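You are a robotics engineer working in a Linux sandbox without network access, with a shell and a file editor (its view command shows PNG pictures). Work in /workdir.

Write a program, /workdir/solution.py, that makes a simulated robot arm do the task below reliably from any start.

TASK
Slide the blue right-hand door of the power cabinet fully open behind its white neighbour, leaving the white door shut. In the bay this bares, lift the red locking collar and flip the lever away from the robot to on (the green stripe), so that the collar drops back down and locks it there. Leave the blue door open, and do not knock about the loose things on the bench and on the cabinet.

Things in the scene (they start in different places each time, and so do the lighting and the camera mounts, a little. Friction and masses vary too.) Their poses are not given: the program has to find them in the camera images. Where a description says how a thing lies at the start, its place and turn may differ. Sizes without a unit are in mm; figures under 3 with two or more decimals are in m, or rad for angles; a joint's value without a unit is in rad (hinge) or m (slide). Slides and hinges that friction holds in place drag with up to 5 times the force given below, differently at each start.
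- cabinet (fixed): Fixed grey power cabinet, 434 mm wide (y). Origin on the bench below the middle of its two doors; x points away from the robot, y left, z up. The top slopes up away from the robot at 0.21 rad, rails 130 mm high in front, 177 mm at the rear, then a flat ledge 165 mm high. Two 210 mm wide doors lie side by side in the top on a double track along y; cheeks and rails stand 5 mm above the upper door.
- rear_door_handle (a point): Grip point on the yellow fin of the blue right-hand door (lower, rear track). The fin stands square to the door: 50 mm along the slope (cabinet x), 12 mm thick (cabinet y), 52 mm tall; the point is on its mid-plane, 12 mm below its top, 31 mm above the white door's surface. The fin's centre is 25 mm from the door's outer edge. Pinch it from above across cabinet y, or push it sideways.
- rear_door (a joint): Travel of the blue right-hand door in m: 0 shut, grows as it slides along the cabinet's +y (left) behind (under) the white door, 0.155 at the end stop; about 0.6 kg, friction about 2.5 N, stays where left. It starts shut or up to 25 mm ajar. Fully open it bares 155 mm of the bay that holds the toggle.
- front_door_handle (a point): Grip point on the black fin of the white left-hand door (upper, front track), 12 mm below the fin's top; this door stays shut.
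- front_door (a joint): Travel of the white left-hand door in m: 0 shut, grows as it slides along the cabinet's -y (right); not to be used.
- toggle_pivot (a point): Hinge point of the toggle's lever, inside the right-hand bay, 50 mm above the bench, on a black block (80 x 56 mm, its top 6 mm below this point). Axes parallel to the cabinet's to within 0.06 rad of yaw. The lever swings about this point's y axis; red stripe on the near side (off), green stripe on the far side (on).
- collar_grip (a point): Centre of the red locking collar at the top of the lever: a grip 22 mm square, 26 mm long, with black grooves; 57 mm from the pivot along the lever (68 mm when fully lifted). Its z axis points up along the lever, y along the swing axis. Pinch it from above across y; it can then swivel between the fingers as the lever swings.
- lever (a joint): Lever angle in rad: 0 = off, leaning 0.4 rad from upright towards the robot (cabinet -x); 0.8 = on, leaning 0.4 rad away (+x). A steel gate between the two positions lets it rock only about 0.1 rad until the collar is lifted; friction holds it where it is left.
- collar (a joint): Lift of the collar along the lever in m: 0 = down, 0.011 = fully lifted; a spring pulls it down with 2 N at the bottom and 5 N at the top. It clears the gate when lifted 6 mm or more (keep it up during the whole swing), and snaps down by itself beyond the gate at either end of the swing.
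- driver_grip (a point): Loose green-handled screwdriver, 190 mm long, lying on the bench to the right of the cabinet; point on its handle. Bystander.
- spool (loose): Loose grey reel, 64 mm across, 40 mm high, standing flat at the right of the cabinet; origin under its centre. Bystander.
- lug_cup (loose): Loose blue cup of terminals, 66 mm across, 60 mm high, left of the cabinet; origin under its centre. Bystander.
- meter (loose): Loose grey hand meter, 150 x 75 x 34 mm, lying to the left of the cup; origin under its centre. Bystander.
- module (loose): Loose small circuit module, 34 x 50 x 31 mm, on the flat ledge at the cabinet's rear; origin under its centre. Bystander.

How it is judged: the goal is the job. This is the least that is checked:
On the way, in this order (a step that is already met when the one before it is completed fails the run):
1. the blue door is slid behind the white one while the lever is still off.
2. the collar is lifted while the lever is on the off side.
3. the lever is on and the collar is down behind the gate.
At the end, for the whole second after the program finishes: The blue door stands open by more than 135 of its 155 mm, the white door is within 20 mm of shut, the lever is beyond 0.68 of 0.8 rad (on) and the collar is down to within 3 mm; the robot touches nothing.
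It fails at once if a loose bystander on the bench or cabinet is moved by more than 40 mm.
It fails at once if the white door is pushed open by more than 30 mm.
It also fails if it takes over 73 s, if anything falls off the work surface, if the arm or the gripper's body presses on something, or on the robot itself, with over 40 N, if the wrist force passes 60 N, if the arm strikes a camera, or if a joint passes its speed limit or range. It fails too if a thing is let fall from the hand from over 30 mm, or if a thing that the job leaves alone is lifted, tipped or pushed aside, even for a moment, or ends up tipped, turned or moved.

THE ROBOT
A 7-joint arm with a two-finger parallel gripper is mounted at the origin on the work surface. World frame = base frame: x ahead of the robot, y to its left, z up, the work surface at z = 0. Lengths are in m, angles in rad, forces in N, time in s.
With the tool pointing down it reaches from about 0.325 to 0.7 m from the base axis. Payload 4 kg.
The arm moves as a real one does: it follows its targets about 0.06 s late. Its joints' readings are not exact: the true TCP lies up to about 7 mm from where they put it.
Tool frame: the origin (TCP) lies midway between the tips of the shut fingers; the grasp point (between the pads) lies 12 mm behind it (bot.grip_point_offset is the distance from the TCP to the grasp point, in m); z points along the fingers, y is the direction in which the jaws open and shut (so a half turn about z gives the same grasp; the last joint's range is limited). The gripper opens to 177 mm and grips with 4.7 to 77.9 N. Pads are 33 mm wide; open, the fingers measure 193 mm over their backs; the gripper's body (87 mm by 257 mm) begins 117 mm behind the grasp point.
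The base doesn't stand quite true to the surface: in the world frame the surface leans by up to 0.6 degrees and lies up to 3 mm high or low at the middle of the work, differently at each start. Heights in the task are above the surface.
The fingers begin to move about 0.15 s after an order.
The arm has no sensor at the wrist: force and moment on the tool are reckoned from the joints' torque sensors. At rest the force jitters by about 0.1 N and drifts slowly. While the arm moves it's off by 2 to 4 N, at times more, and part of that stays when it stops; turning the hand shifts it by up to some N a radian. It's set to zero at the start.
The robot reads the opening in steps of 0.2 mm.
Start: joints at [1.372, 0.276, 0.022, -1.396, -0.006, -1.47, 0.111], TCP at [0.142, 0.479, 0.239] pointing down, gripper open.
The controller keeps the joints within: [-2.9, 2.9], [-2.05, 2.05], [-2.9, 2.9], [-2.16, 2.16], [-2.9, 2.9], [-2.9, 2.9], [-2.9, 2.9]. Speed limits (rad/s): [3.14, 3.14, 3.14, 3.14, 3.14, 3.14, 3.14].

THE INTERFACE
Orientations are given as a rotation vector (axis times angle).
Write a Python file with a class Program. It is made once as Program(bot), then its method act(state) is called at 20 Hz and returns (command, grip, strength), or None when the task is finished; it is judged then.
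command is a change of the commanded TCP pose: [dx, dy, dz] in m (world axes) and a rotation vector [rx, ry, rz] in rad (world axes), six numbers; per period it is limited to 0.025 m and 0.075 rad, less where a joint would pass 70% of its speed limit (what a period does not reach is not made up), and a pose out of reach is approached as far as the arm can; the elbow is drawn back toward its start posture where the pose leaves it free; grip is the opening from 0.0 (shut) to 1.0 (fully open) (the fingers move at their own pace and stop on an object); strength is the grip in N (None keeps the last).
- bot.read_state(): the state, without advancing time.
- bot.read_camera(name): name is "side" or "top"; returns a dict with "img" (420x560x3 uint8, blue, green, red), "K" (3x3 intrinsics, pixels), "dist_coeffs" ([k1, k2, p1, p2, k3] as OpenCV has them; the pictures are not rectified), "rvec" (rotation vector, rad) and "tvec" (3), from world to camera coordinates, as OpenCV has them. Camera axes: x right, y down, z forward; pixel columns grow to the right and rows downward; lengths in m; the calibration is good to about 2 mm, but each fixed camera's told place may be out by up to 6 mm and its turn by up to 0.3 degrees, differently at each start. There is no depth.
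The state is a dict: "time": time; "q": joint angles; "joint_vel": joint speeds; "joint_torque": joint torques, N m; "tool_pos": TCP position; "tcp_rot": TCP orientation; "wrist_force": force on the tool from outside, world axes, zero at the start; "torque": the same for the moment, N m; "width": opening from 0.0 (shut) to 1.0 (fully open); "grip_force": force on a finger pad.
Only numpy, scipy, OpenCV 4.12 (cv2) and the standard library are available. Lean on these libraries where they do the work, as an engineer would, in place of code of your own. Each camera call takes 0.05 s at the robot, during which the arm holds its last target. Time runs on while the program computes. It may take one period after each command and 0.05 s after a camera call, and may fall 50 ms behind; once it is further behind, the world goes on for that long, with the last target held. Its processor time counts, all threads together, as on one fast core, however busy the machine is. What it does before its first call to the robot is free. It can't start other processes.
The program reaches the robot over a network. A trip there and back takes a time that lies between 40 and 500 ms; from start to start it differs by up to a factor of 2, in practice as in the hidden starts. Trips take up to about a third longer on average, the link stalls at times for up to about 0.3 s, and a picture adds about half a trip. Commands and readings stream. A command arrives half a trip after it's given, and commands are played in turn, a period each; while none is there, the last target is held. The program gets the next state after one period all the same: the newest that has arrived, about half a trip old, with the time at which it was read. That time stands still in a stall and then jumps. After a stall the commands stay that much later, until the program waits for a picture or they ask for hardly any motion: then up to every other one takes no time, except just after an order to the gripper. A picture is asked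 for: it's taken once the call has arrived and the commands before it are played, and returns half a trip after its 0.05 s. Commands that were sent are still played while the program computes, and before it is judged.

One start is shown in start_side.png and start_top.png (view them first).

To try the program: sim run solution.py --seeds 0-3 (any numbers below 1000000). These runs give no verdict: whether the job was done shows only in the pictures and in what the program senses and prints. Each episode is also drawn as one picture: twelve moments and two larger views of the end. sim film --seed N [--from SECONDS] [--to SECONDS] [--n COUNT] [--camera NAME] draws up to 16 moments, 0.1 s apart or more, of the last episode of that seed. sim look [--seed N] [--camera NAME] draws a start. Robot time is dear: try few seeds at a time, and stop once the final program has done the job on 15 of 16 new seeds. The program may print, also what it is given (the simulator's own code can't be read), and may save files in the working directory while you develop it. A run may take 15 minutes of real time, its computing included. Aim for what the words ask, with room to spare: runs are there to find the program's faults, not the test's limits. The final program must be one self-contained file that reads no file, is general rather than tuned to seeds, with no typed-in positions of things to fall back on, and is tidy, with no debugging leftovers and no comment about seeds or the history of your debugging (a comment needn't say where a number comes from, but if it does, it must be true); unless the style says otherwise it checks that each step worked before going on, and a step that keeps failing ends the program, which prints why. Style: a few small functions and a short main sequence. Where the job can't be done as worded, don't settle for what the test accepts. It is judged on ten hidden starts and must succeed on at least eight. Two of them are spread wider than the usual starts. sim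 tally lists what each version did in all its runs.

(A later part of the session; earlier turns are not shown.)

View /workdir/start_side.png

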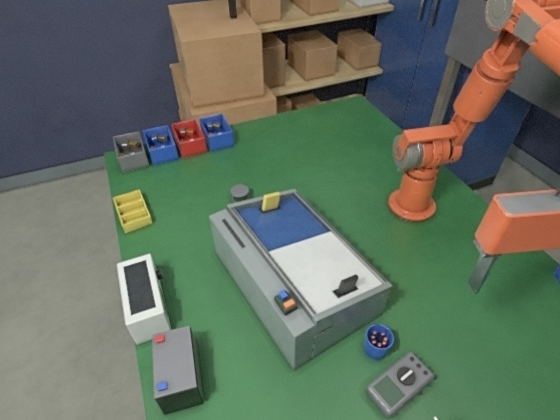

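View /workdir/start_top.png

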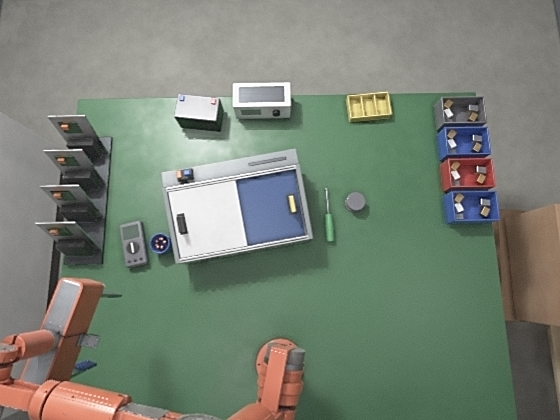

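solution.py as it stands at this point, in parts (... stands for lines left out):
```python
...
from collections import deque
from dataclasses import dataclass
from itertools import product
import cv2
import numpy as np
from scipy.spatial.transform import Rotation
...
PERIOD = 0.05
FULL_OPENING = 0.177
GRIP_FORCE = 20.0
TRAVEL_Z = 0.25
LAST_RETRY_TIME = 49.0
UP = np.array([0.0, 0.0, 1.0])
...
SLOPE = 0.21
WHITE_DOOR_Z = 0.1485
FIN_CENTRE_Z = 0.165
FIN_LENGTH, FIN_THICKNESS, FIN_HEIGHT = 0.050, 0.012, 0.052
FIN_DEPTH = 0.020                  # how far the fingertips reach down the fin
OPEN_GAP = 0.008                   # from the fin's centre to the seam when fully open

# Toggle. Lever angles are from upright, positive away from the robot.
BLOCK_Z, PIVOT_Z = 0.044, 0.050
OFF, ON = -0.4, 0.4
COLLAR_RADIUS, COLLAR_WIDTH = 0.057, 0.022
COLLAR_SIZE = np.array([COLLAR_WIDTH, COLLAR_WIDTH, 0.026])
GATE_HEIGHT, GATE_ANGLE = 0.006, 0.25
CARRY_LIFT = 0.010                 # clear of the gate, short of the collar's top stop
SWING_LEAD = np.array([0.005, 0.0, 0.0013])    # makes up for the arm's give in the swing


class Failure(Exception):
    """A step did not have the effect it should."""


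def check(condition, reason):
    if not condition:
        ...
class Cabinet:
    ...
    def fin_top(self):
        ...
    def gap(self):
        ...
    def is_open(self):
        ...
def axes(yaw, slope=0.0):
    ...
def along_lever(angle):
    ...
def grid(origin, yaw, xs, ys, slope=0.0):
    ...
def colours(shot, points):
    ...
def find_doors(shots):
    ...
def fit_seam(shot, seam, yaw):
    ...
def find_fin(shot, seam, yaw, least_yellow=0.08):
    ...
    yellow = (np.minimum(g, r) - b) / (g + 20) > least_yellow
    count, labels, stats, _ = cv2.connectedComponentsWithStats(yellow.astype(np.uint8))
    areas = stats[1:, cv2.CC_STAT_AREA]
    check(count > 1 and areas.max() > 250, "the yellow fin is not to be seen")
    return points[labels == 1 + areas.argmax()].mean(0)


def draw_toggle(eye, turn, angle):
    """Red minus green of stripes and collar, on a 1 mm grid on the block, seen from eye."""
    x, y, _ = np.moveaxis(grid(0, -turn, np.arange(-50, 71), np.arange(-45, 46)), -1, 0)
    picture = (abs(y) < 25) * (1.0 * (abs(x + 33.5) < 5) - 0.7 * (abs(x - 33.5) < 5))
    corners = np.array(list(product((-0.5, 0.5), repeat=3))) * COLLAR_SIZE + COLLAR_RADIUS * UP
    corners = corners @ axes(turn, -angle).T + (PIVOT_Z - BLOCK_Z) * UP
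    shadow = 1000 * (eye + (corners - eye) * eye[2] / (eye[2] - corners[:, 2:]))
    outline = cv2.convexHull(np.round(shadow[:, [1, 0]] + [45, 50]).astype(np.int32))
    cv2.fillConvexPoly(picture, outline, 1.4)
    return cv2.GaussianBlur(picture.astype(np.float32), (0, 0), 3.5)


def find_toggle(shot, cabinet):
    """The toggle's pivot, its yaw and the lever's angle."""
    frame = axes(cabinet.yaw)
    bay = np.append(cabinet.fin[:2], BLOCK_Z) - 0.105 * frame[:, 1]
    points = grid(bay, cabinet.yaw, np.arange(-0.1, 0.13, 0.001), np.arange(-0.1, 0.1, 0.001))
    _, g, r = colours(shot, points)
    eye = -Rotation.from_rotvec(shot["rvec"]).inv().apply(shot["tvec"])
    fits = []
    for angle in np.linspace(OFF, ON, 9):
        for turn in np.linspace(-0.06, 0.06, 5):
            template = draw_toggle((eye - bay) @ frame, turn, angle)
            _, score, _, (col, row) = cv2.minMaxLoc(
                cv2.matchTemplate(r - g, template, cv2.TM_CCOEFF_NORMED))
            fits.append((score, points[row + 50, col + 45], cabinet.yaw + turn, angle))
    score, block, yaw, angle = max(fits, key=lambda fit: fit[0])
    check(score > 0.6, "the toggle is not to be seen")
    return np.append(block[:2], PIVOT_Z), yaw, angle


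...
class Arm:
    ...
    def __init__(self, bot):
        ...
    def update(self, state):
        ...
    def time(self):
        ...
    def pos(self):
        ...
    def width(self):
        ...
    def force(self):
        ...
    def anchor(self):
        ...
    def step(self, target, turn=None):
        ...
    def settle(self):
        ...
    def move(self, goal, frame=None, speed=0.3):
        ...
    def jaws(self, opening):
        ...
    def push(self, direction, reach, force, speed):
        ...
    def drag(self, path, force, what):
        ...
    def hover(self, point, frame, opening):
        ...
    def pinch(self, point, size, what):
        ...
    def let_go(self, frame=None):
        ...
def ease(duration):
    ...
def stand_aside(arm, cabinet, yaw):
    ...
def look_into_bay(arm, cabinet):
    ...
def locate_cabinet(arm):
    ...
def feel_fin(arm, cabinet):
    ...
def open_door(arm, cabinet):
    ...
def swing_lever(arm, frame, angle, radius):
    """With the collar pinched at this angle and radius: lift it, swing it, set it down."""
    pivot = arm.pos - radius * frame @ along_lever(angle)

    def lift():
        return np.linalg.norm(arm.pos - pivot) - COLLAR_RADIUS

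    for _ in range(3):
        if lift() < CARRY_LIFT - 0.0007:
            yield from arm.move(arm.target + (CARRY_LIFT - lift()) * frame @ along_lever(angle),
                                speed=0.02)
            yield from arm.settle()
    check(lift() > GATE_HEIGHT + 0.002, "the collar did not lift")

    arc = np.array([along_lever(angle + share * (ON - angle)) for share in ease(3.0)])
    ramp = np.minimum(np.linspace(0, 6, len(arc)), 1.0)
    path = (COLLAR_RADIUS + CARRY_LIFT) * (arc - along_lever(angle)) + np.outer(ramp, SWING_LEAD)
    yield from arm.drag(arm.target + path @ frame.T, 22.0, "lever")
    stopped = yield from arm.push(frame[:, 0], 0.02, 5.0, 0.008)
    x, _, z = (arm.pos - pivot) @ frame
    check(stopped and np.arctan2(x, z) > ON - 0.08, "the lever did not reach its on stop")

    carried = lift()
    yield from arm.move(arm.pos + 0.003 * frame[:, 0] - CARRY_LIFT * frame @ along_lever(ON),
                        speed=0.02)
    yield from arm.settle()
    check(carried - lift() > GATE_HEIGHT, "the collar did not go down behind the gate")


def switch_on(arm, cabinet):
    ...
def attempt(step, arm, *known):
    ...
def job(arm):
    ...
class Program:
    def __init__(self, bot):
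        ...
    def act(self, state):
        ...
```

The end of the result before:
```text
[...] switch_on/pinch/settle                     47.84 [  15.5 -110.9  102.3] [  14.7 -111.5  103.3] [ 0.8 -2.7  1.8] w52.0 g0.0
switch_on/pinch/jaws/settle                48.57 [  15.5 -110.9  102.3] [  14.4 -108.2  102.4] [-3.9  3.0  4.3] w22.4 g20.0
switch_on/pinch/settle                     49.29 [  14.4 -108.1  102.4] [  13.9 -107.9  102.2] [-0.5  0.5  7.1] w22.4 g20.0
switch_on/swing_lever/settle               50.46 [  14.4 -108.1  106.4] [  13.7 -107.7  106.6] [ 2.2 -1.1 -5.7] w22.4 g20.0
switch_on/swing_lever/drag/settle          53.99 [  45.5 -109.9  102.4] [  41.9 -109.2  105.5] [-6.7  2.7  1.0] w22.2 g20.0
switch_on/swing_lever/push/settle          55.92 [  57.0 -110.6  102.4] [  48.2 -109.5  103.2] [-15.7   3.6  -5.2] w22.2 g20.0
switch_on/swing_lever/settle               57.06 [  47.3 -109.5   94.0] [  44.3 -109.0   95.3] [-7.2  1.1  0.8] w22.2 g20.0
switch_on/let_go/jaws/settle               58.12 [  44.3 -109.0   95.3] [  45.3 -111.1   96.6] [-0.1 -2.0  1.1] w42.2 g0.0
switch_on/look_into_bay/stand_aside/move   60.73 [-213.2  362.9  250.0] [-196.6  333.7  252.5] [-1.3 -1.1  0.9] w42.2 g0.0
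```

```bash
cd /workdir; python3 - <<'E'
s=open('solution.py').read()
def rep(a,b):
    global s
    assert s.count(a)==1,(s.count(a),a)
    s=s.replace(a,b)
rep('22.0, "lever")','18.0, "lever")')
rep('''def draw_toggle(eye, turn, angle):
    """Red minus green of stripes and collar, on a 1 mm grid on the block, seen from eye."""
    x, y, _ = np.moveaxis(grid(0, -turn, np.arange(-50, 71), np.arange(-45, 46)), -1, 0)
''','''def draw_toggle(eye, turn, angle):
    """Red minus green of stripes and collar, on a 1 mm grid on the block, seen from eye."""
    xs, ys = np.arange(-TEMPLATE_ROW, 71), np.arange(-TEMPLATE_COL, TEMPLATE_COL + 1)
    x, y, _ = np.moveaxis(grid(0, -turn, xs, ys), -1, 0)
''')
rep("np.round(shadow[:, [1, 0]] + [45, 50]).astype(np.int32))","np.int32(np.round(shadow[:, [1, 0]] - [ys[0], xs[0]])))")
rep('''            fits.append((score, points[row + 50, col + 45], cabinet.yaw + turn, angle))''','''            block = points[row + TEMPLATE_ROW, col + TEMPLATE_COL]
            fits.append((score, block, cabinet.yaw + turn, angle))''')
rep('''GATE_HEIGHT, GATE_ANGLE = 0.006, 0.25
''','''GATE_HEIGHT, GATE_ANGLE = 0.006, 0.25          # within this angle the collar rides on the gate
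''')
rep('''give in the swing
''','''give in the swing
TEMPLATE_ROW, TEMPLATE_COL = 50, 45            # the block's centre in the toggle's template
''')
rep("CARRY_LIFT = 0.010                 #","CARRY_LIFT = 0.010                             #")
open('solution.py','w').write(s)
E
cat solution.py; awk 'length>100' solution.py; sim run solution.py --seeds 200-203
```

```text
"""Open the cabinet's blue door, then lift the collar and flip the toggle to on.

The cameras find the things to about a centimetre. The hand then feels for the
door's fin, which tells the offset between the top camera and the arm, and that
offset carries over to the toggle. The arm is springy, so it is pressed a little
against each end stop and its measured position tells how far things really went.
"""
from collections import deque
from dataclasses import dataclass
from itertools import product

import cv2
import numpy as np
from scipy.spatial.transform import Rotation

cv2.setNumThreads(1)

PERIOD = 0.05
FULL_OPENING = 0.177
GRIP_FORCE = 20.0
TRAVEL_Z = 0.25
LAST_RETRY_TIME = 49.0
UP = np.array([0.0, 0.0, 1.0])

# Cabinet. The seam is the white door's right edge.
SLOPE = 0.21
WHITE_DOOR_Z = 0.1485
FIN_CENTRE_Z = 0.165
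FIN_LENGTH, FIN_THICKNESS, FIN_HEIGHT = 0.050, 0.012, 0.052
FIN_DEPTH = 0.020                  # how far the fingertips reach down the fin
OPEN_GAP = 0.008                   # from the fin's centre to the seam when fully open

# Toggle. Lever angles are from upright, positive away from the robot.
BLOCK_Z, PIVOT_Z = 0.044, 0.050
OFF, ON = -0.4, 0.4
COLLAR_RADIUS, COLLAR_WIDTH = 0.057, 0.022
COLLAR_SIZE = np.array([COLLAR_WIDTH, COLLAR_WIDTH, 0.026])
GATE_HEIGHT, GATE_ANGLE = 0.006, 0.25          # within this angle the collar rides on the gate
CARRY_LIFT = 0.010                             # clear of the gate, short of the collar's top stop
SWING_LEAD = np.array([0.005, 0.0, 0.0013])    # makes up for the arm's give in the swing
TEMPLATE_ROW, TEMPLATE_COL = 50, 45            # the block's centre in the toggle's template


class Failure(Exception):
    """A step did not have the effect it should."""


def check(condition, reason):
    if not condition:
        raise Failure(reason)


@dataclass
class Cabinet:
    seam: np.ndarray               # as the top camera sees it
    yaw: float
    fin: np.ndarray                # as the top camera last saw it
    offset: np.ndarray             # arm coordinates minus top camera coordinates
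    shot: dict = None              # the last picture of the bay

    def fin_top(self):
        """Middle of the fin's top face, in arm coordinates."""
        return self.fin + self.offset + FIN_HEIGHT / 2 * axes(self.yaw, SLOPE)[:, 2]

    def gap(self):
        return (self.seam - self.fin) @ axes(self.yaw)[:, 1]

    def is_open(self):
        return self.gap() < OPEN_GAP + 0.007


def axes(yaw, slope=0.0):
    """Columns x, y, z of a frame turned by yaw whose x axis climbs by slope."""
    return Rotation.from_euler("yz", [-slope, yaw]).as_matrix()


def along_lever(angle):
    return np.array([np.sin(angle), 0.0, np.cos(angle)])


# ---------------------------------------------------------------- vision

def grid(origin, yaw, xs, ys, slope=0.0):
    """World points on a plane through origin: rows along its x, columns along its y."""
    x, y = np.meshgrid(xs, ys, indexing="ij")
    return origin + np.dstack([x, y, x * np.tan(slope)]) @ axes(yaw).T


def colours(shot, points):
    """The blue, green and red images that a picture shows on a grid of world points."""
    pixels, _ = cv2.projectPoints(points.reshape(-1, 3), shot["rvec"], shot["tvec"],
                                  shot["K"], shot["dist_coeffs"])
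    pixels = pixels.reshape(*points.shape[:2], 2).astype(np.float32)
    return cv2.split(cv2.remap(shot["img"].astype(np.float32), pixels, None, cv2.INTER_LINEAR))


def find_doors(shots):
    """Rough seam centre and yaw: the best place for a blue panel right of a white one."""
    points = grid(WHITE_DOOR_Z * UP, 0, np.arange(0.15, 0.9, 0.01), np.arange(-0.55, 0.55, 0.01))
    b, g, r = np.stack([colours(shot, points) for shot in shots], axis=1)
    blue = np.clip((b - np.maximum(g, r)) / (b + 20) / 0.15, 0, 1).mean(0)
    white = np.clip((np.min([b, g, r], axis=0) - 120) / 80, 0, 1).mean(0)
    span = np.linspace(-0.24, 0.24, 49)
    fits = []
    for yaw in np.arange(-1.2, 1.21, 0.06):
        x, y, _ = np.moveaxis(grid(0, -yaw, span, span), -1, 0)
        right, left = ((abs(x) < 0.1) & side for side in (abs(y + 0.08) < 0.08, abs(y - 0.1) < 0.1))
        score = sum(cv2.filter2D(image, -1, panel / panel.sum(), borderType=cv2.BORDER_CONSTANT)
                    for image, panel in ((blue, right), (white - blue, left)))
        fits.append((score.max(), points.reshape(-1, 3)[score.argmax()], yaw))
    score, seam, yaw = max(fits, key=lambda fit: fit[0])
    check(score > 1.0, "the cabinet's doors are not to be seen")
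    return seam, yaw


def fit_seam(shot, seam, yaw):
    """Refine seam and yaw on the step from blue to white."""
    xs, ys = np.linspace(-0.07, 0.07, 57), np.arange(-0.025, 0.025, 0.0005)
    for _ in range(2):
        red = cv2.GaussianBlur(colours(shot, grid(seam, yaw, xs, ys, SLOPE))[2], (0, 0), 3)
        turn, shift = np.polyfit(xs, ys[np.gradient(red, axis=1).argmax(1)], 1)
        seam, yaw = seam + shift * axes(yaw)[:, 1], yaw + np.arctan(turn)
    return seam, yaw


def find_fin(shot, seam, yaw, least_yellow=0.08):
    """Centre of the yellow fin."""
    points = grid(np.append(seam[:2], FIN_CENTRE_Z), yaw,
                  np.arange(-0.065, 0.06, 0.001), np.arange(-0.22, 0.03, 0.001))
    b, g, r = colours(shot, points)
    yellow = (np.minimum(g, r) - b) / (g + 20) > least_yellow
    count, labels, stats, _ = cv2.connectedComponentsWithStats(yellow.astype(np.uint8))
    areas = stats[1:, cv2.CC_STAT_AREA]
    check(count > 1 and areas.max() > 250, "the yellow fin is not to be seen")
    return points[labels == 1 + areas.argmax()].mean(0)


def draw_toggle(eye, turn, angle):
    """Red minus green of stripes and collar, on a 1 mm grid on the block, seen from eye."""
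    xs, ys = np.arange(-TEMPLATE_ROW, 71), np.arange(-TEMPLATE_COL, TEMPLATE_COL + 1)
    x, y, _ = np.moveaxis(grid(0, -turn, xs, ys), -1, 0)
    picture = (abs(y) < 25) * (1.0 * (abs(x + 33.5) < 5) - 0.7 * (abs(x - 33.5) < 5))
    corners = np.array(list(product((-0.5, 0.5), repeat=3))) * COLLAR_SIZE + COLLAR_RADIUS * UP
    corners = corners @ axes(turn, -angle).T + (PIVOT_Z - BLOCK_Z) * UP
    shadow = 1000 * (eye + (corners - eye) * eye[2] / (eye[2] - corners[:, 2:]))
    outline = cv2.convexHull(np.int32(np.round(shadow[:, [1, 0]] - [ys[0], xs[0]])))
    cv2.fillConvexPoly(picture, outline, 1.4)
    return cv2.GaussianBlur(picture.astype(np.float32), (0, 0), 3.5)


def find_toggle(shot, cabinet):
    """The toggle's pivot, its yaw and the lever's angle."""
    frame = axes(cabinet.yaw)
    bay = np.append(cabinet.fin[:2], BLOCK_Z) - 0.105 * frame[:, 1]
    points = grid(bay, cabinet.yaw, np.arange(-0.1, 0.13, 0.001), np.arange(-0.1, 0.1, 0.001))
    _, g, r = colours(shot, points)
    eye = -Rotation.from_rotvec(shot["rvec"]).inv().apply(shot["tvec"])
    fits = []
    for angle in np.linspace(OFF, ON, 9):
        for turn in np.linspace(-0.06, 0.06, 5):
            template = draw_toggle((eye - bay) @ frame, turn, angle)
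            _, score, _, (col, row) = cv2.minMaxLoc(
                cv2.matchTemplate(r - g, template, cv2.TM_CCOEFF_NORMED))
            block = points[row + TEMPLATE_ROW, col + TEMPLATE_COL]
            fits.append((score, block, cabinet.yaw + turn, angle))
    score, block, yaw, angle = max(fits, key=lambda fit: fit[0])
    check(score > 0.6, "the toggle is not to be seen")
    return np.append(block[:2], PIVOT_Z), yaw, angle


# ---------------------------------------------------------------- arm

class Arm:
    """Keeps the commanded pose. Motions are generators that yield one command a period."""

    def __init__(self, bot):
        self.bot = bot
        self.states = deque([bot.read_state()], maxlen=4)
        self.fresh = True
        self.grip = 1.0
        self.anchor()

    def update(self, state):
        self.fresh = state["time"] > self.time
        if self.fresh:
            self.states.append(state)

    @property
    def time(self):
        return self.states[-1]["time"]

    @property
    def pos(self):
        return self.states[-1]["tool_pos"]

    @property
    def width(self):
        return self.states[-1]["width"] * FULL_OPENING

    @property
    def force(self):
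        return np.mean([state["wrist_force"] for state in self.states][-2:], axis=0)

    def anchor(self):
        """At rest and touching nothing: take the measured pose as the commanded one."""
        self.target = self.pos.copy()
        self.turn = Rotation.from_rotvec(self.states[-1]["tcp_rot"])

    def step(self, target, turn=None):
        turn = self.turn if turn is None else turn
        command = np.r_[target - self.target, (turn * self.turn.inv()).as_rotvec()]
        self.target, self.turn = target, turn
        yield command, self.grip, GRIP_FORCE

    def settle(self):
        """Wait until all commands are played and arm and fingers are still."""
        self.bot.read_camera("top")        # returns only after the commands before it
        self.states = deque([self.bot.read_state()], maxlen=4)
        for _ in range(30):
            yield from self.step(self.target)
            recent = [np.append(s["tool_pos"], s["width"] * FULL_OPENING) for s in self.states]
            if len(recent) == 4 and np.ptp(recent, axis=0).max() < 0.0004:
                return

    def move(self, goal, frame=None, speed=0.3):
        """Go straight to goal, turning the hand to point down frame's z, jaws across its y."""
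        start, turn = self.target, self.turn
        wanted = turn if frame is None else Rotation.from_matrix(frame * [1, -1, -1])
        swing = (wanted * turn.inv()).as_rotvec()
        distance = np.linalg.norm(goal - start)
        duration = max(distance / speed, np.sqrt(4 * distance), np.linalg.norm(swing) / 0.9, 0.2)
        for share in ease(duration):
            yield from self.step(start + share * (goal - start),
                                 Rotation.from_rotvec(share * swing) * turn)

    def jaws(self, opening):
        self.grip = min(opening / FULL_OPENING, 1.0)
        for _ in range(3):
            yield from self.step(self.target)
        yield from self.settle()

    def push(self, direction, reach, force, speed):
        """Creep on until the resistance has grown by force; False if it doesn't within reach."""
        start, before = self.target, self.force
        while (self.target - start) @ direction < reach:
            if (before - self.force) @ direction > force:
                yield from self.settle()
                if (before - self.force) @ direction > force:
                    return True
            yield from self.step(self.target + self.fresh * speed * PERIOD * direction)
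        yield from self.settle()
        return (before - self.force) @ direction > force

    def drag(self, path, force, what):
        """Follow a path of targets, giving up if the resistance grows by more than force."""
        before, heading = self.force, path[-1] - path[0]
        for target in path:
            resistance = (before - self.force) @ heading / np.linalg.norm(heading)
            check(resistance < force, f"the {what} is blocked")
            yield from self.step(target)
        yield from self.settle()

    def hover(self, point, frame, opening):
        """Come to rest at a free point, from above, with the jaws at the given opening."""
        self.grip = opening / FULL_OPENING
        if np.linalg.norm((point - self.target)[:2]) > 0.05:
            yield from self.move(np.append(point[:2], TRAVEL_Z), frame)
        for _ in range(3):
            yield from self.move(point, frame, speed=0.15)
            yield from self.settle()
            self.anchor()
            if np.linalg.norm(self.pos - point) < 0.003:
                return
        raise Failure("the arm can't reach its place")

    def pinch(self, point, size, what):
        """Lower the open jaws to point and shut them; the arm gives way and centres itself."""
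        yield from self.move(point, speed=0.06)
        yield from self.settle()
        check(np.linalg.norm(self.pos - point) < 0.005, f"the fingers can't get round the {what}")
        yield from self.jaws(0.0)
        yield from self.move(self.pos)
        yield from self.settle()
        check(abs(self.width - size) < 0.003, f"the fingers missed the {what}")

    def let_go(self, frame=None):
        """Take the load off the arm, open the jaws a little and rise clear of the cabinet."""
        yield from self.move(self.pos)
        yield from self.jaws(self.width + 0.02)
        yield from self.move(np.append(self.target[:2], TRAVEL_Z), frame)


def ease(duration):
    """Shares from just above 0 to 1, one a period, starting and ending gently."""
    return (1 - np.cos(np.linspace(0, np.pi, int(duration / PERIOD) + 2)[1:])) / 2


# ---------------------------------------------------------------- the job

def stand_aside(arm, cabinet, yaw):
    """Go to the cabinet's left, clear of the top camera's view of the bay."""
    bearing = np.arctan2(cabinet.seam[1], cabinet.seam[0]) + 0.7
    yield from arm.move(axes(bearing) @ [0.46, 0.0, TRAVEL_Z], axes(yaw))


def look_into_bay(arm, cabinet):
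    yield from stand_aside(arm, cabinet, cabinet.yaw)
    cabinet.shot = arm.bot.read_camera("top")
    cabinet.fin = find_fin(cabinet.shot, cabinet.seam, cabinet.yaw)


def locate_cabinet(arm):
    """Find the cabinet in both cameras and bring the hand up beside it."""
    top, side = (arm.bot.read_camera(name) for name in ("top", "side"))
    seam, yaw = fit_seam(top, *find_doors([top, side]))
    _, side_yaw = fit_seam(side, seam, yaw)
    if abs(side_yaw - yaw) < 0.04:         # glare can hide the seam from the side camera
        yaw = (yaw + side_yaw) / 2
    fin, side_fin = find_fin(top, seam, yaw), find_fin(side, seam, yaw, least_yellow=0.15)
    check(np.linalg.norm(fin - side_fin) < 0.05, "the cameras disagree about the fin")
    cabinet = Cabinet(seam, yaw, fin, offset=(side_fin - fin) / 3)
    yield from stand_aside(arm, cabinet, cabinet.yaw + np.pi / 2)
    return cabinet


def feel_fin(arm, cabinet):
    """Correct the offset by touching the fin's top and pinching it lengthways."""
    uphill, left, normal = axes(cabinet.yaw, SLOPE).T
    crosswise = np.column_stack([left, -uphill, normal])
    yield from arm.hover(cabinet.fin_top() + 0.016 * normal, crosswise, 0.0)
    check((yield from arm.push(-normal, 0.034, 4.0, 0.008)), "the fin's top was not felt")
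    cabinet.offset += (arm.pos - cabinet.fin_top()) @ normal * normal

    yield from arm.move(cabinet.fin_top() + 0.012 * normal)
    yield from arm.jaws(FIN_LENGTH + 0.045)
    yield from arm.pinch(cabinet.fin_top() - 0.015 * normal, FIN_LENGTH, "fin")
    cabinet.offset += (arm.pos - cabinet.fin_top()) @ uphill * uphill
    yield from arm.jaws(FIN_LENGTH + 0.025)
    yield from arm.move(cabinet.fin_top() + 0.025 * normal)


def open_door(arm, cabinet):
    """Slide the blue door against its stop, where the fin tells the offset's sideways part."""
    frame = axes(cabinet.yaw, SLOPE)
    _, left, normal = frame.T
    yield from arm.hover(cabinet.fin_top() + 0.025 * normal, frame, FIN_THICKNESS + 0.04)
    yield from arm.pinch(cabinet.fin_top() - FIN_DEPTH * normal, FIN_THICKNESS, "fin")

    travel = max(cabinet.gap() - OPEN_GAP, 0.002)
    yield from arm.drag(arm.target + np.outer(ease(2.5), travel * left), 30.0, "blue door")
    yield from arm.move(arm.pos + (arm.target - arm.pos) @ left * left)    # sheds any side load
    yield from arm.settle()
    check((yield from arm.push(left, 0.04, 7.0, 0.012)), "the blue door's end stop was not felt")
    held_at = arm.pos
    yield from arm.let_go()

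    yield from look_into_bay(arm, cabinet)
    cabinet.offset += (held_at - cabinet.fin_top()) @ left * left
    check(cabinet.is_open(), "the blue door is not fully open")


def swing_lever(arm, frame, angle, radius):
    """With the collar pinched at this angle and radius: lift it, swing it, set it down."""
    pivot = arm.pos - radius * frame @ along_lever(angle)

    def lift():
        return np.linalg.norm(arm.pos - pivot) - COLLAR_RADIUS

    for _ in range(3):
        if lift() < CARRY_LIFT - 0.0007:
            yield from arm.move(arm.target + (CARRY_LIFT - lift()) * frame @ along_lever(angle),
                                speed=0.02)
            yield from arm.settle()
    check(lift() > GATE_HEIGHT + 0.002, "the collar did not lift")

    arc = np.array([along_lever(angle + share * (ON - angle)) for share in ease(3.0)])
    ramp = np.minimum(np.linspace(0, 6, len(arc)), 1.0)
    path = (COLLAR_RADIUS + CARRY_LIFT) * (arc - along_lever(angle)) + np.outer(ramp, SWING_LEAD)
    yield from arm.drag(arm.target + path @ frame.T, 18.0, "lever")
    stopped = yield from arm.push(frame[:, 0], 0.02, 5.0, 0.008)
    x, _, z = (arm.pos - pivot) @ frame
    check(stopped and np.arctan2(x, z) > ON - 0.08, "the lever did not reach its on stop")

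    carried = lift()
    yield from arm.move(arm.pos + 0.003 * frame[:, 0] - CARRY_LIFT * frame @ along_lever(ON),
                        speed=0.02)
    yield from arm.settle()
    check(carried - lift() > GATE_HEIGHT, "the collar did not go down behind the gate")


def switch_on(arm, cabinet):
    """Pinch the collar where the last picture shows it and flip the lever."""
    pivot, yaw, angle = find_toggle(cabinet.shot, cabinet)
    frame, leaning = axes(yaw), axes(yaw, SLOPE)       # leaning, the hand reaches further
    radius = COLLAR_RADIUS + (GATE_HEIGHT if abs(angle) < GATE_ANGLE else 0.0)
    collar = pivot + cabinet.offset + radius * frame @ along_lever(angle)
    tips = collar - arm.bot.grip_point_offset * UP
    yield from arm.move(np.append(tips[:2], TRAVEL_Z), leaning)
    yield from arm.hover(tips + 0.04 * UP, frame, COLLAR_WIDTH + 0.03)
    yield from arm.pinch(tips, COLLAR_WIDTH, "collar")
    yield from swing_lever(arm, frame, angle, radius)
    yield from arm.let_go(leaning)

    yield from look_into_bay(arm, cabinet)
    check(find_toggle(cabinet.shot, cabinet)[2] > GATE_ANGLE, "the lever is not seen to be on")


def attempt(step, arm, *known):
    """Run a step; if it fails, let go, look again and repeat it while tries and time last."""
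    for tries_left in (2, 1, 0):
        try:
            return (yield from step(arm, *known))
        except Failure as failure:
            print(f"{step.__name__} failed: {failure}.")
            yield from arm.settle()
            yield from arm.let_go()
            if not tries_left or arm.time > LAST_RETRY_TIME:
                raise
        if known:
            yield from look_into_bay(arm, *known)


def job(arm):
    try:
        cabinet = yield from attempt(locate_cabinet, arm)
        for step in (feel_fin, open_door, switch_on):
            yield from attempt(step, arm, cabinet)
        check(cabinet.is_open(), "the blue door has not stayed open")
        print("Done: the blue door is open and the lever is locked on.")
    except Failure as failure:
        print(f"Giving up: {failure}.")


class Program:
    def __init__(self, bot):
        self.arm = Arm(bot)
        self.commands = job(self.arm)

    def act(self, state):
        self.arm.update(state)
        return next(self.commands, None)
seed 200: ran (48.08 s, 0.77 s of it while the program computed)
  peaks (forces smoothed over 0.04 s; joint_speed as a share of its limit): {'wrist_N': 22.74, 'joint_speed': 0.43}
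  printed:
    Done: the blue door is open and the lever is locked on.
seed 201: ran (50.12 s, 0.82 s of it while the program computed)
  peaks (forces smoothed over 0.04 s; joint_speed as a share of its limit): {'wrist_N': 26.94, 'joint_speed': 0.52}
  printed:
    Done: the blue door is open and the lever is locked on.
seed 202: ran (49.6 s, 0.88 s of it while the program computed)
  peaks (forces smoothed over 0.04 s; joint_speed as a share of its limit): {'wrist_N': 27.87, 'joint_speed': 0.44}
  printed:
    Done: the blue door is open and the lever is locked on.
seed 203: ran (51.37 s, 0.82 s of it while the program computed)
  peaks (forces smoothed over 0.04 s; joint_speed as a share of its limit): {'wrist_N': 30.92, 'joint_speed': 0.52}
  printed:
    Done: the blue door is open and the lever is locked on.
seed 200 drawn, picture: /workdir/pics/film_16_200.png
seed 201 drawn, picture: /workdir/pics/film_16_201.png
seed 202 drawn, picture: /workdir/pics/film_16_202.png
seed 203 drawn, picture: /workdir/pics/film_16_203.png
4 run
```

View /workdir/pics/film_16_203.png

```bash
cd /workdir; sim run solution.py --seeds 204-209 | grep -v drawn; sim tally
```

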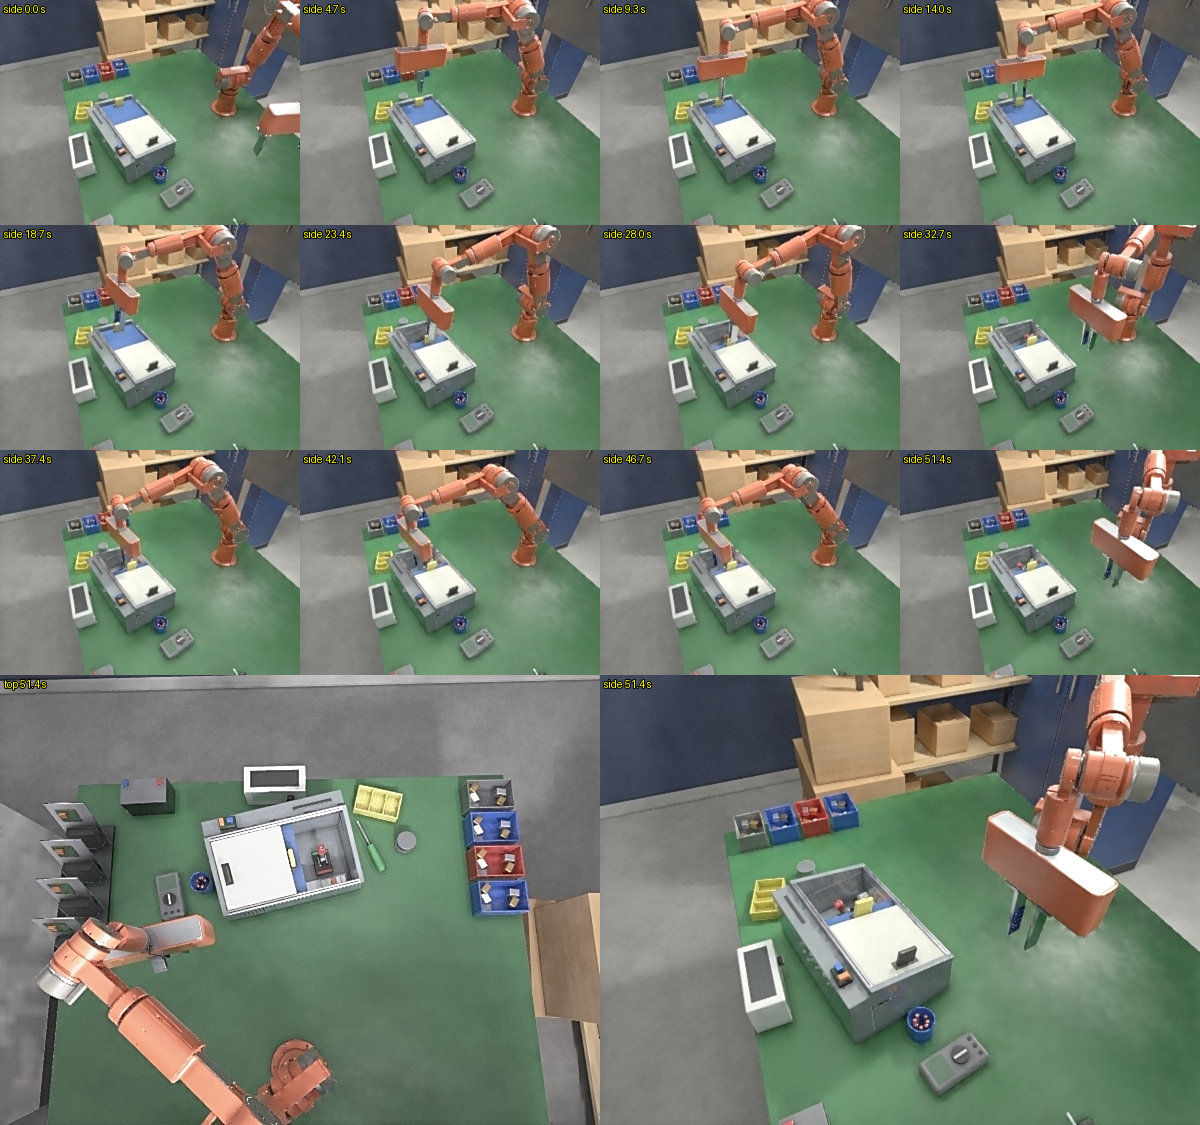

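```text
seed 204: ran (50.3 s, 0.4 s of it while the program computed)
  peaks (forces smoothed over 0.04 s; joint_speed as a share of its limit): {'wrist_N': 25.06, 'joint_speed': 0.44}
  printed:
    Done: the blue door is open and the lever is locked on.
seed 205: ran (48.88 s, 0.62 s of it while the program computed)
  peaks (forces smoothed over 0.04 s; joint_speed as a share of its limit): {'wrist_N': 36.1, 'joint_speed': 0.52}
  printed:
    Done: the blue door is open and the lever is locked on.
seed 206: ran (53.29 s, 0.88 s of it while the program computed)
  peaks (forces smoothed over 0.04 s; joint_speed as a share of its limit): {'wrist_N': 26.16, 'joint_speed': 0.53}
  printed:
    Done: the blue door is open and the lever is locked on.
seed 207: ran (49.68 s, 1.18 s of it while the program computed)
  peaks (forces smoothed over 0.04 s; joint_speed as a share of its limit): {'wrist_N': 21.46, 'joint_speed': 0.44}
  printed:
    Done: the blue door is open and the lever is locked on.
seed 208: ran (49.79 s, 0.47 s of it while the program computed)
  peaks (forces smoothed over 0.04 s; joint_speed as a share of its limit): {'wrist_N': 25.15, 'joint_speed': 0.48}
  printed:
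    Done: the blue door is open and the lever is locked on.
seed 209: ran (49.02 s, 0.23 s of it while the program computed)
  peaks (forces smoothed over 0.04 s; joint_speed as a share of its limit): {'wrist_N': 22.87, 'joint_speed': 0.45}
  printed:
    Done: the blue door is open and the lever is locked on.
6 run
version 1, dev/probe.py: 2 runs, on seeds 0-1; peak wrist force 1 N, highest fall 0 mm, largest shift of a thing to be left alone 0 mm
version 2, dev/exp.py: 1 runs, on seeds 2; peak wrist force 22 N, highest fall 0 mm, largest shift of a thing to be left alone 0 mm
version 3, dev/run.py: 1 runs, on seeds 0; peak wrist force 41 N, highest fall 0 mm, largest shift of a thing to be left alone 0 mm
version 4, dev/run.py: 2 runs, on seeds 6,8; peak wrist force 25 N, highest fall 0 mm, largest shift of a thing to be left alone 0 mm
version 5, dev/run.py: 4 runs, on seeds 101,111,118,122; peak wrist force 36 N, highest fall 0 mm, largest shift of a thing to be left alone 0 mm
version 6, dev/fault_gate.py: 1 runs, on seeds 118; peak wrist force 42 N, highest fall 0 mm, largest shift of a thing to be left alone 0 mm
version 7, dev/fault_mid.py: 1 runs, on seeds 6; peak wrist force 25 N, highest fall 0 mm, largest shift of a thing to be left alone 0 mm
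version 8, solution.py as it stands: 10 runs, on seeds 200-209; peak wrist force 36 N, highest fall 0 mm, largest shift of a thing to be left alone 0 mm
```

```bash
cd /workdir; sim run solution.py --seeds 210-215 | grep -v drawn; sim tally | tail -1; python3 - <<'E'
import cv2,glob,numpy as np
t=[]
for s in range(200,216):
    im=cv2.imread(glob.glob(f'/workdir/pics/film_*_{s}.png')[0])[675:,:600][95:315,150:420]
    im=cv2.resize(im,None,fx=1.8,fy=1.8,interpolation=cv2.INTER_CUBIC); cv2.putText(im,str(s),(5,385),0,.8,(0,255,255),2); t.append(im)
cv2.imwrite('/workdir/dev/v.png',np.vstack([np.hstack(t[k:k+4]) for k in range(0,16,4)]))
E
```

View /workdir/dev/v.png

```text
seed 210: ran (50.88 s, 0.62 s of it while the program computed)
  peaks (forces smoothed over 0.04 s; joint_speed as a share of its limit): {'wrist_N': 28.68, 'joint_speed': 0.63}
  printed:
    Done: the blue door is open and the lever is locked on.
seed 211: ran (52.06 s, 0.93 s of it while the program computed)
  peaks (forces smoothed over 0.04 s; joint_speed as a share of its limit): {'wrist_N': 24.7, 'joint_speed': 0.58}
  printed:
    Done: the blue door is open and the lever is locked on.
seed 212: ran (50.77 s, 0.68 s of it while the program computed)
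  peaks (forces smoothed over 0.04 s; joint_speed as a share of its limit): {'wrist_N': 20.68, 'joint_speed': 0.44}
  printed:
    Done: the blue door is open and the lever is locked on.
seed 213: ran (47.88 s, 0.62 s of it while the program computed)
  peaks (forces smoothed over 0.04 s; joint_speed as a share of its limit): {'wrist_N': 27.8, 'joint_speed': 0.54}
  printed:
    Done: the blue door is open and the lever is locked on.
seed 214: ran (47.38 s, 0.47 s of it while the program computed)
  peaks (forces smoothed over 0.04 s; joint_speed as a share of its limit): {'wrist_N': 31.06, 'joint_speed': 0.62}
  printed:
    Done: the blue door is open and the lever is locked on.
seed 215: ran (47.81 s, 0.27 s of it while the program computed)
  peaks (forces smoothed over 0.04 s; joint_speed as a share of its limit): {'wrist_N': 31.6, 'joint_speed': 0.49}
  printed:
    Done: the blue door is open and the lever is locked on.
6 run
version 8, solution.py as it stands: 16 runs, on seeds 200-215; peak wrist force 36 N, highest fall 0 mm, largest shift of a thing to be left alone 0 mm
```

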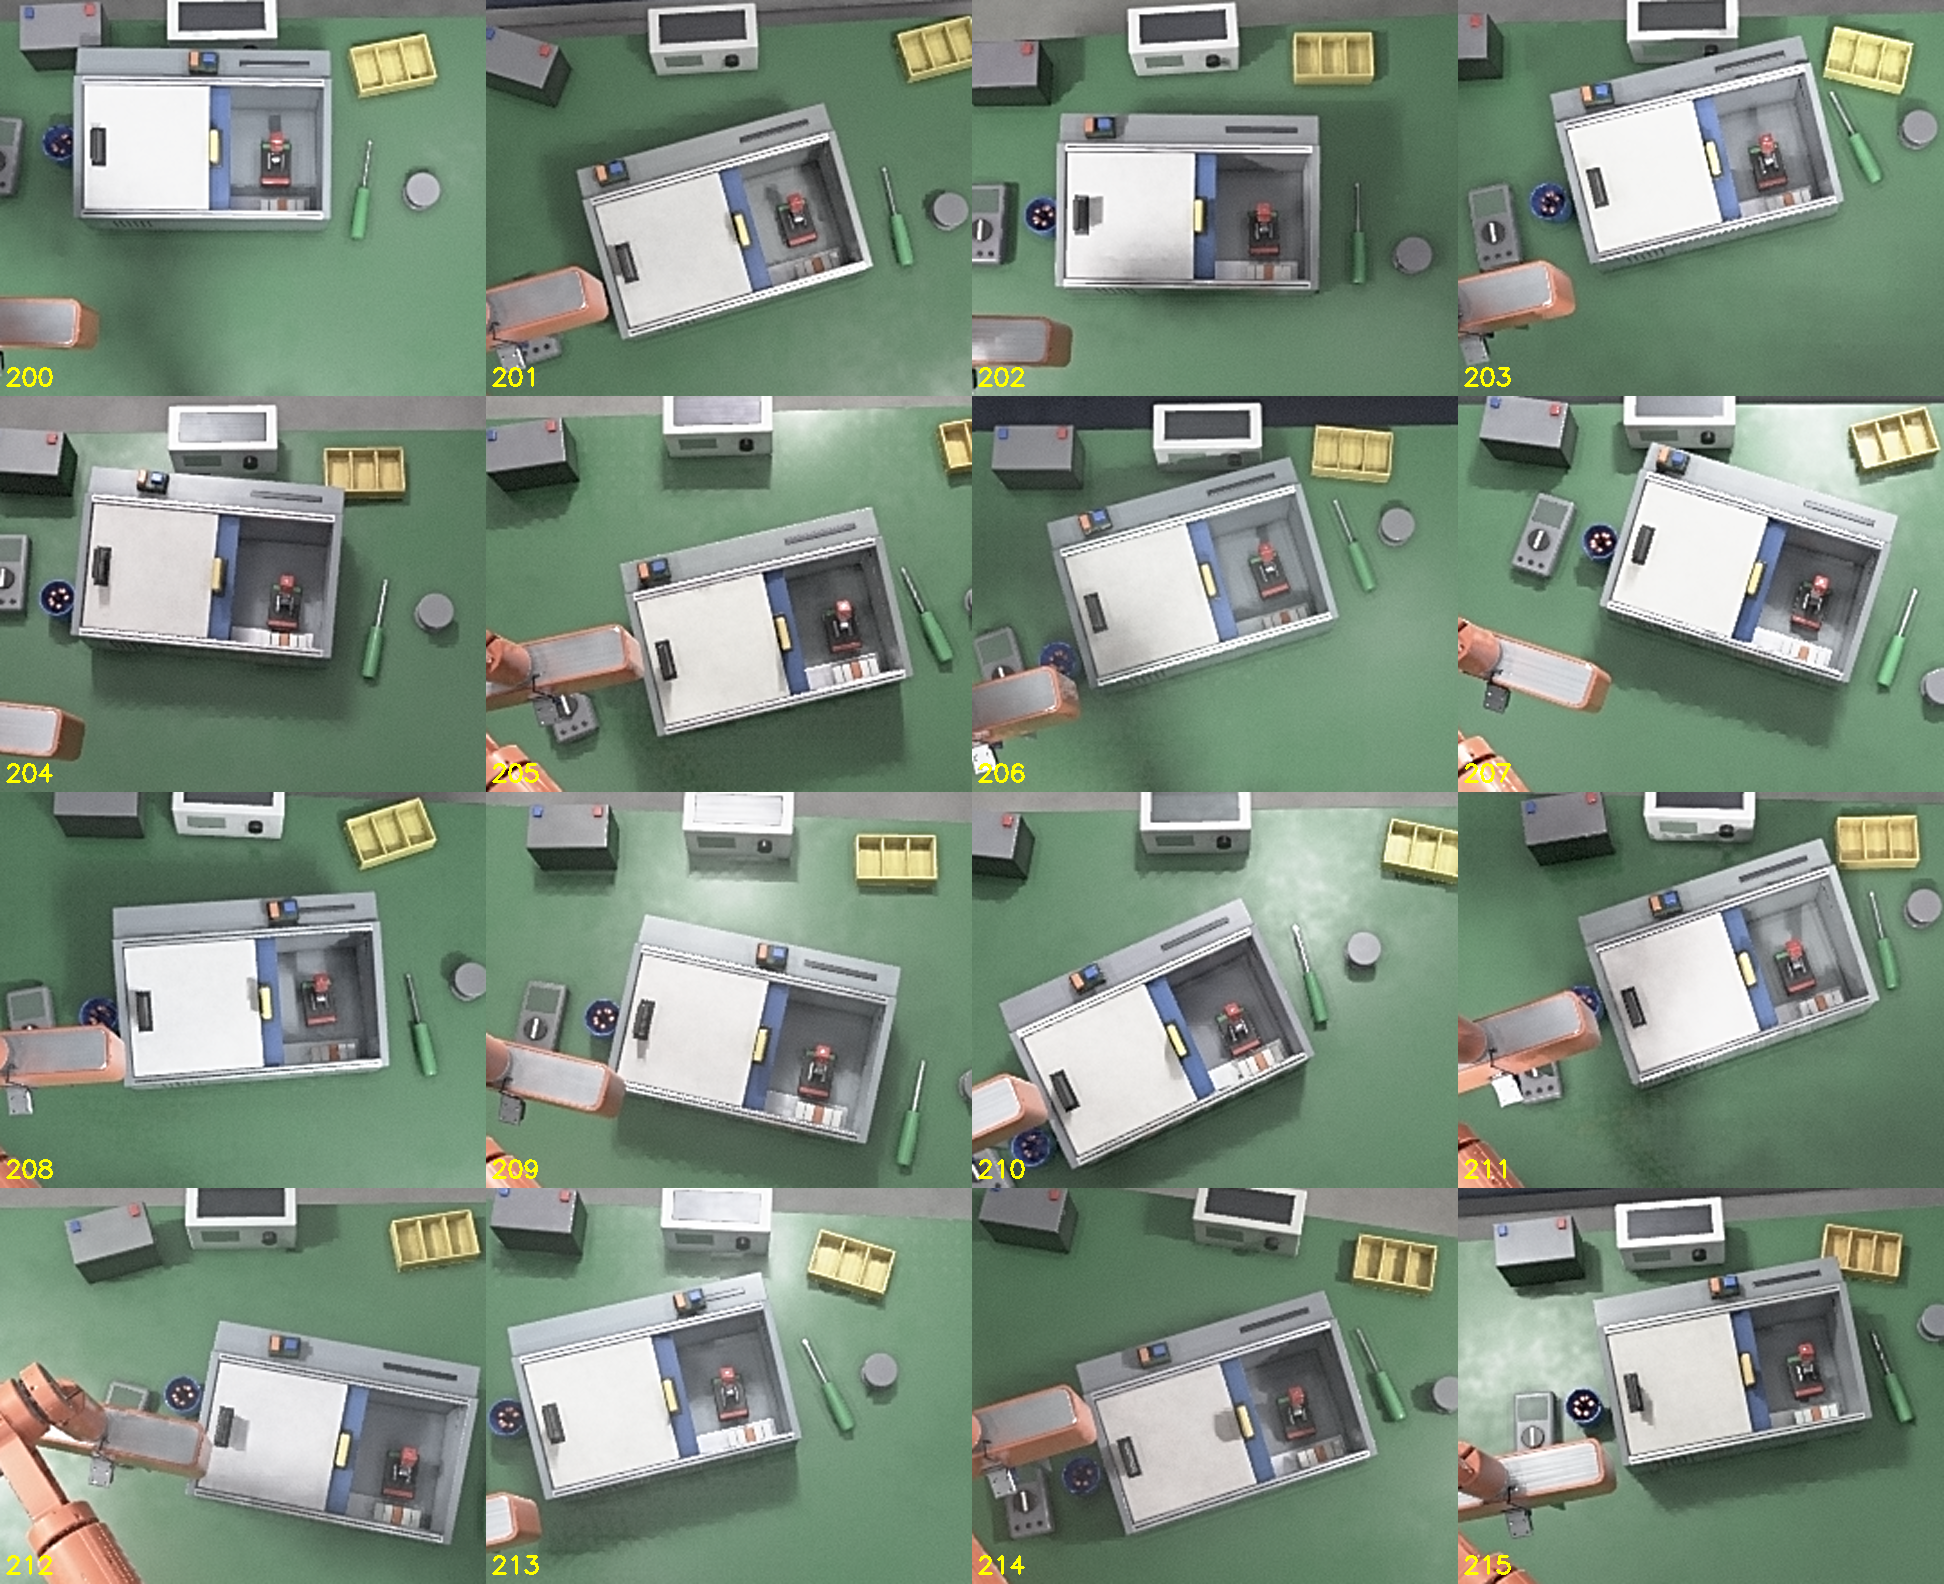

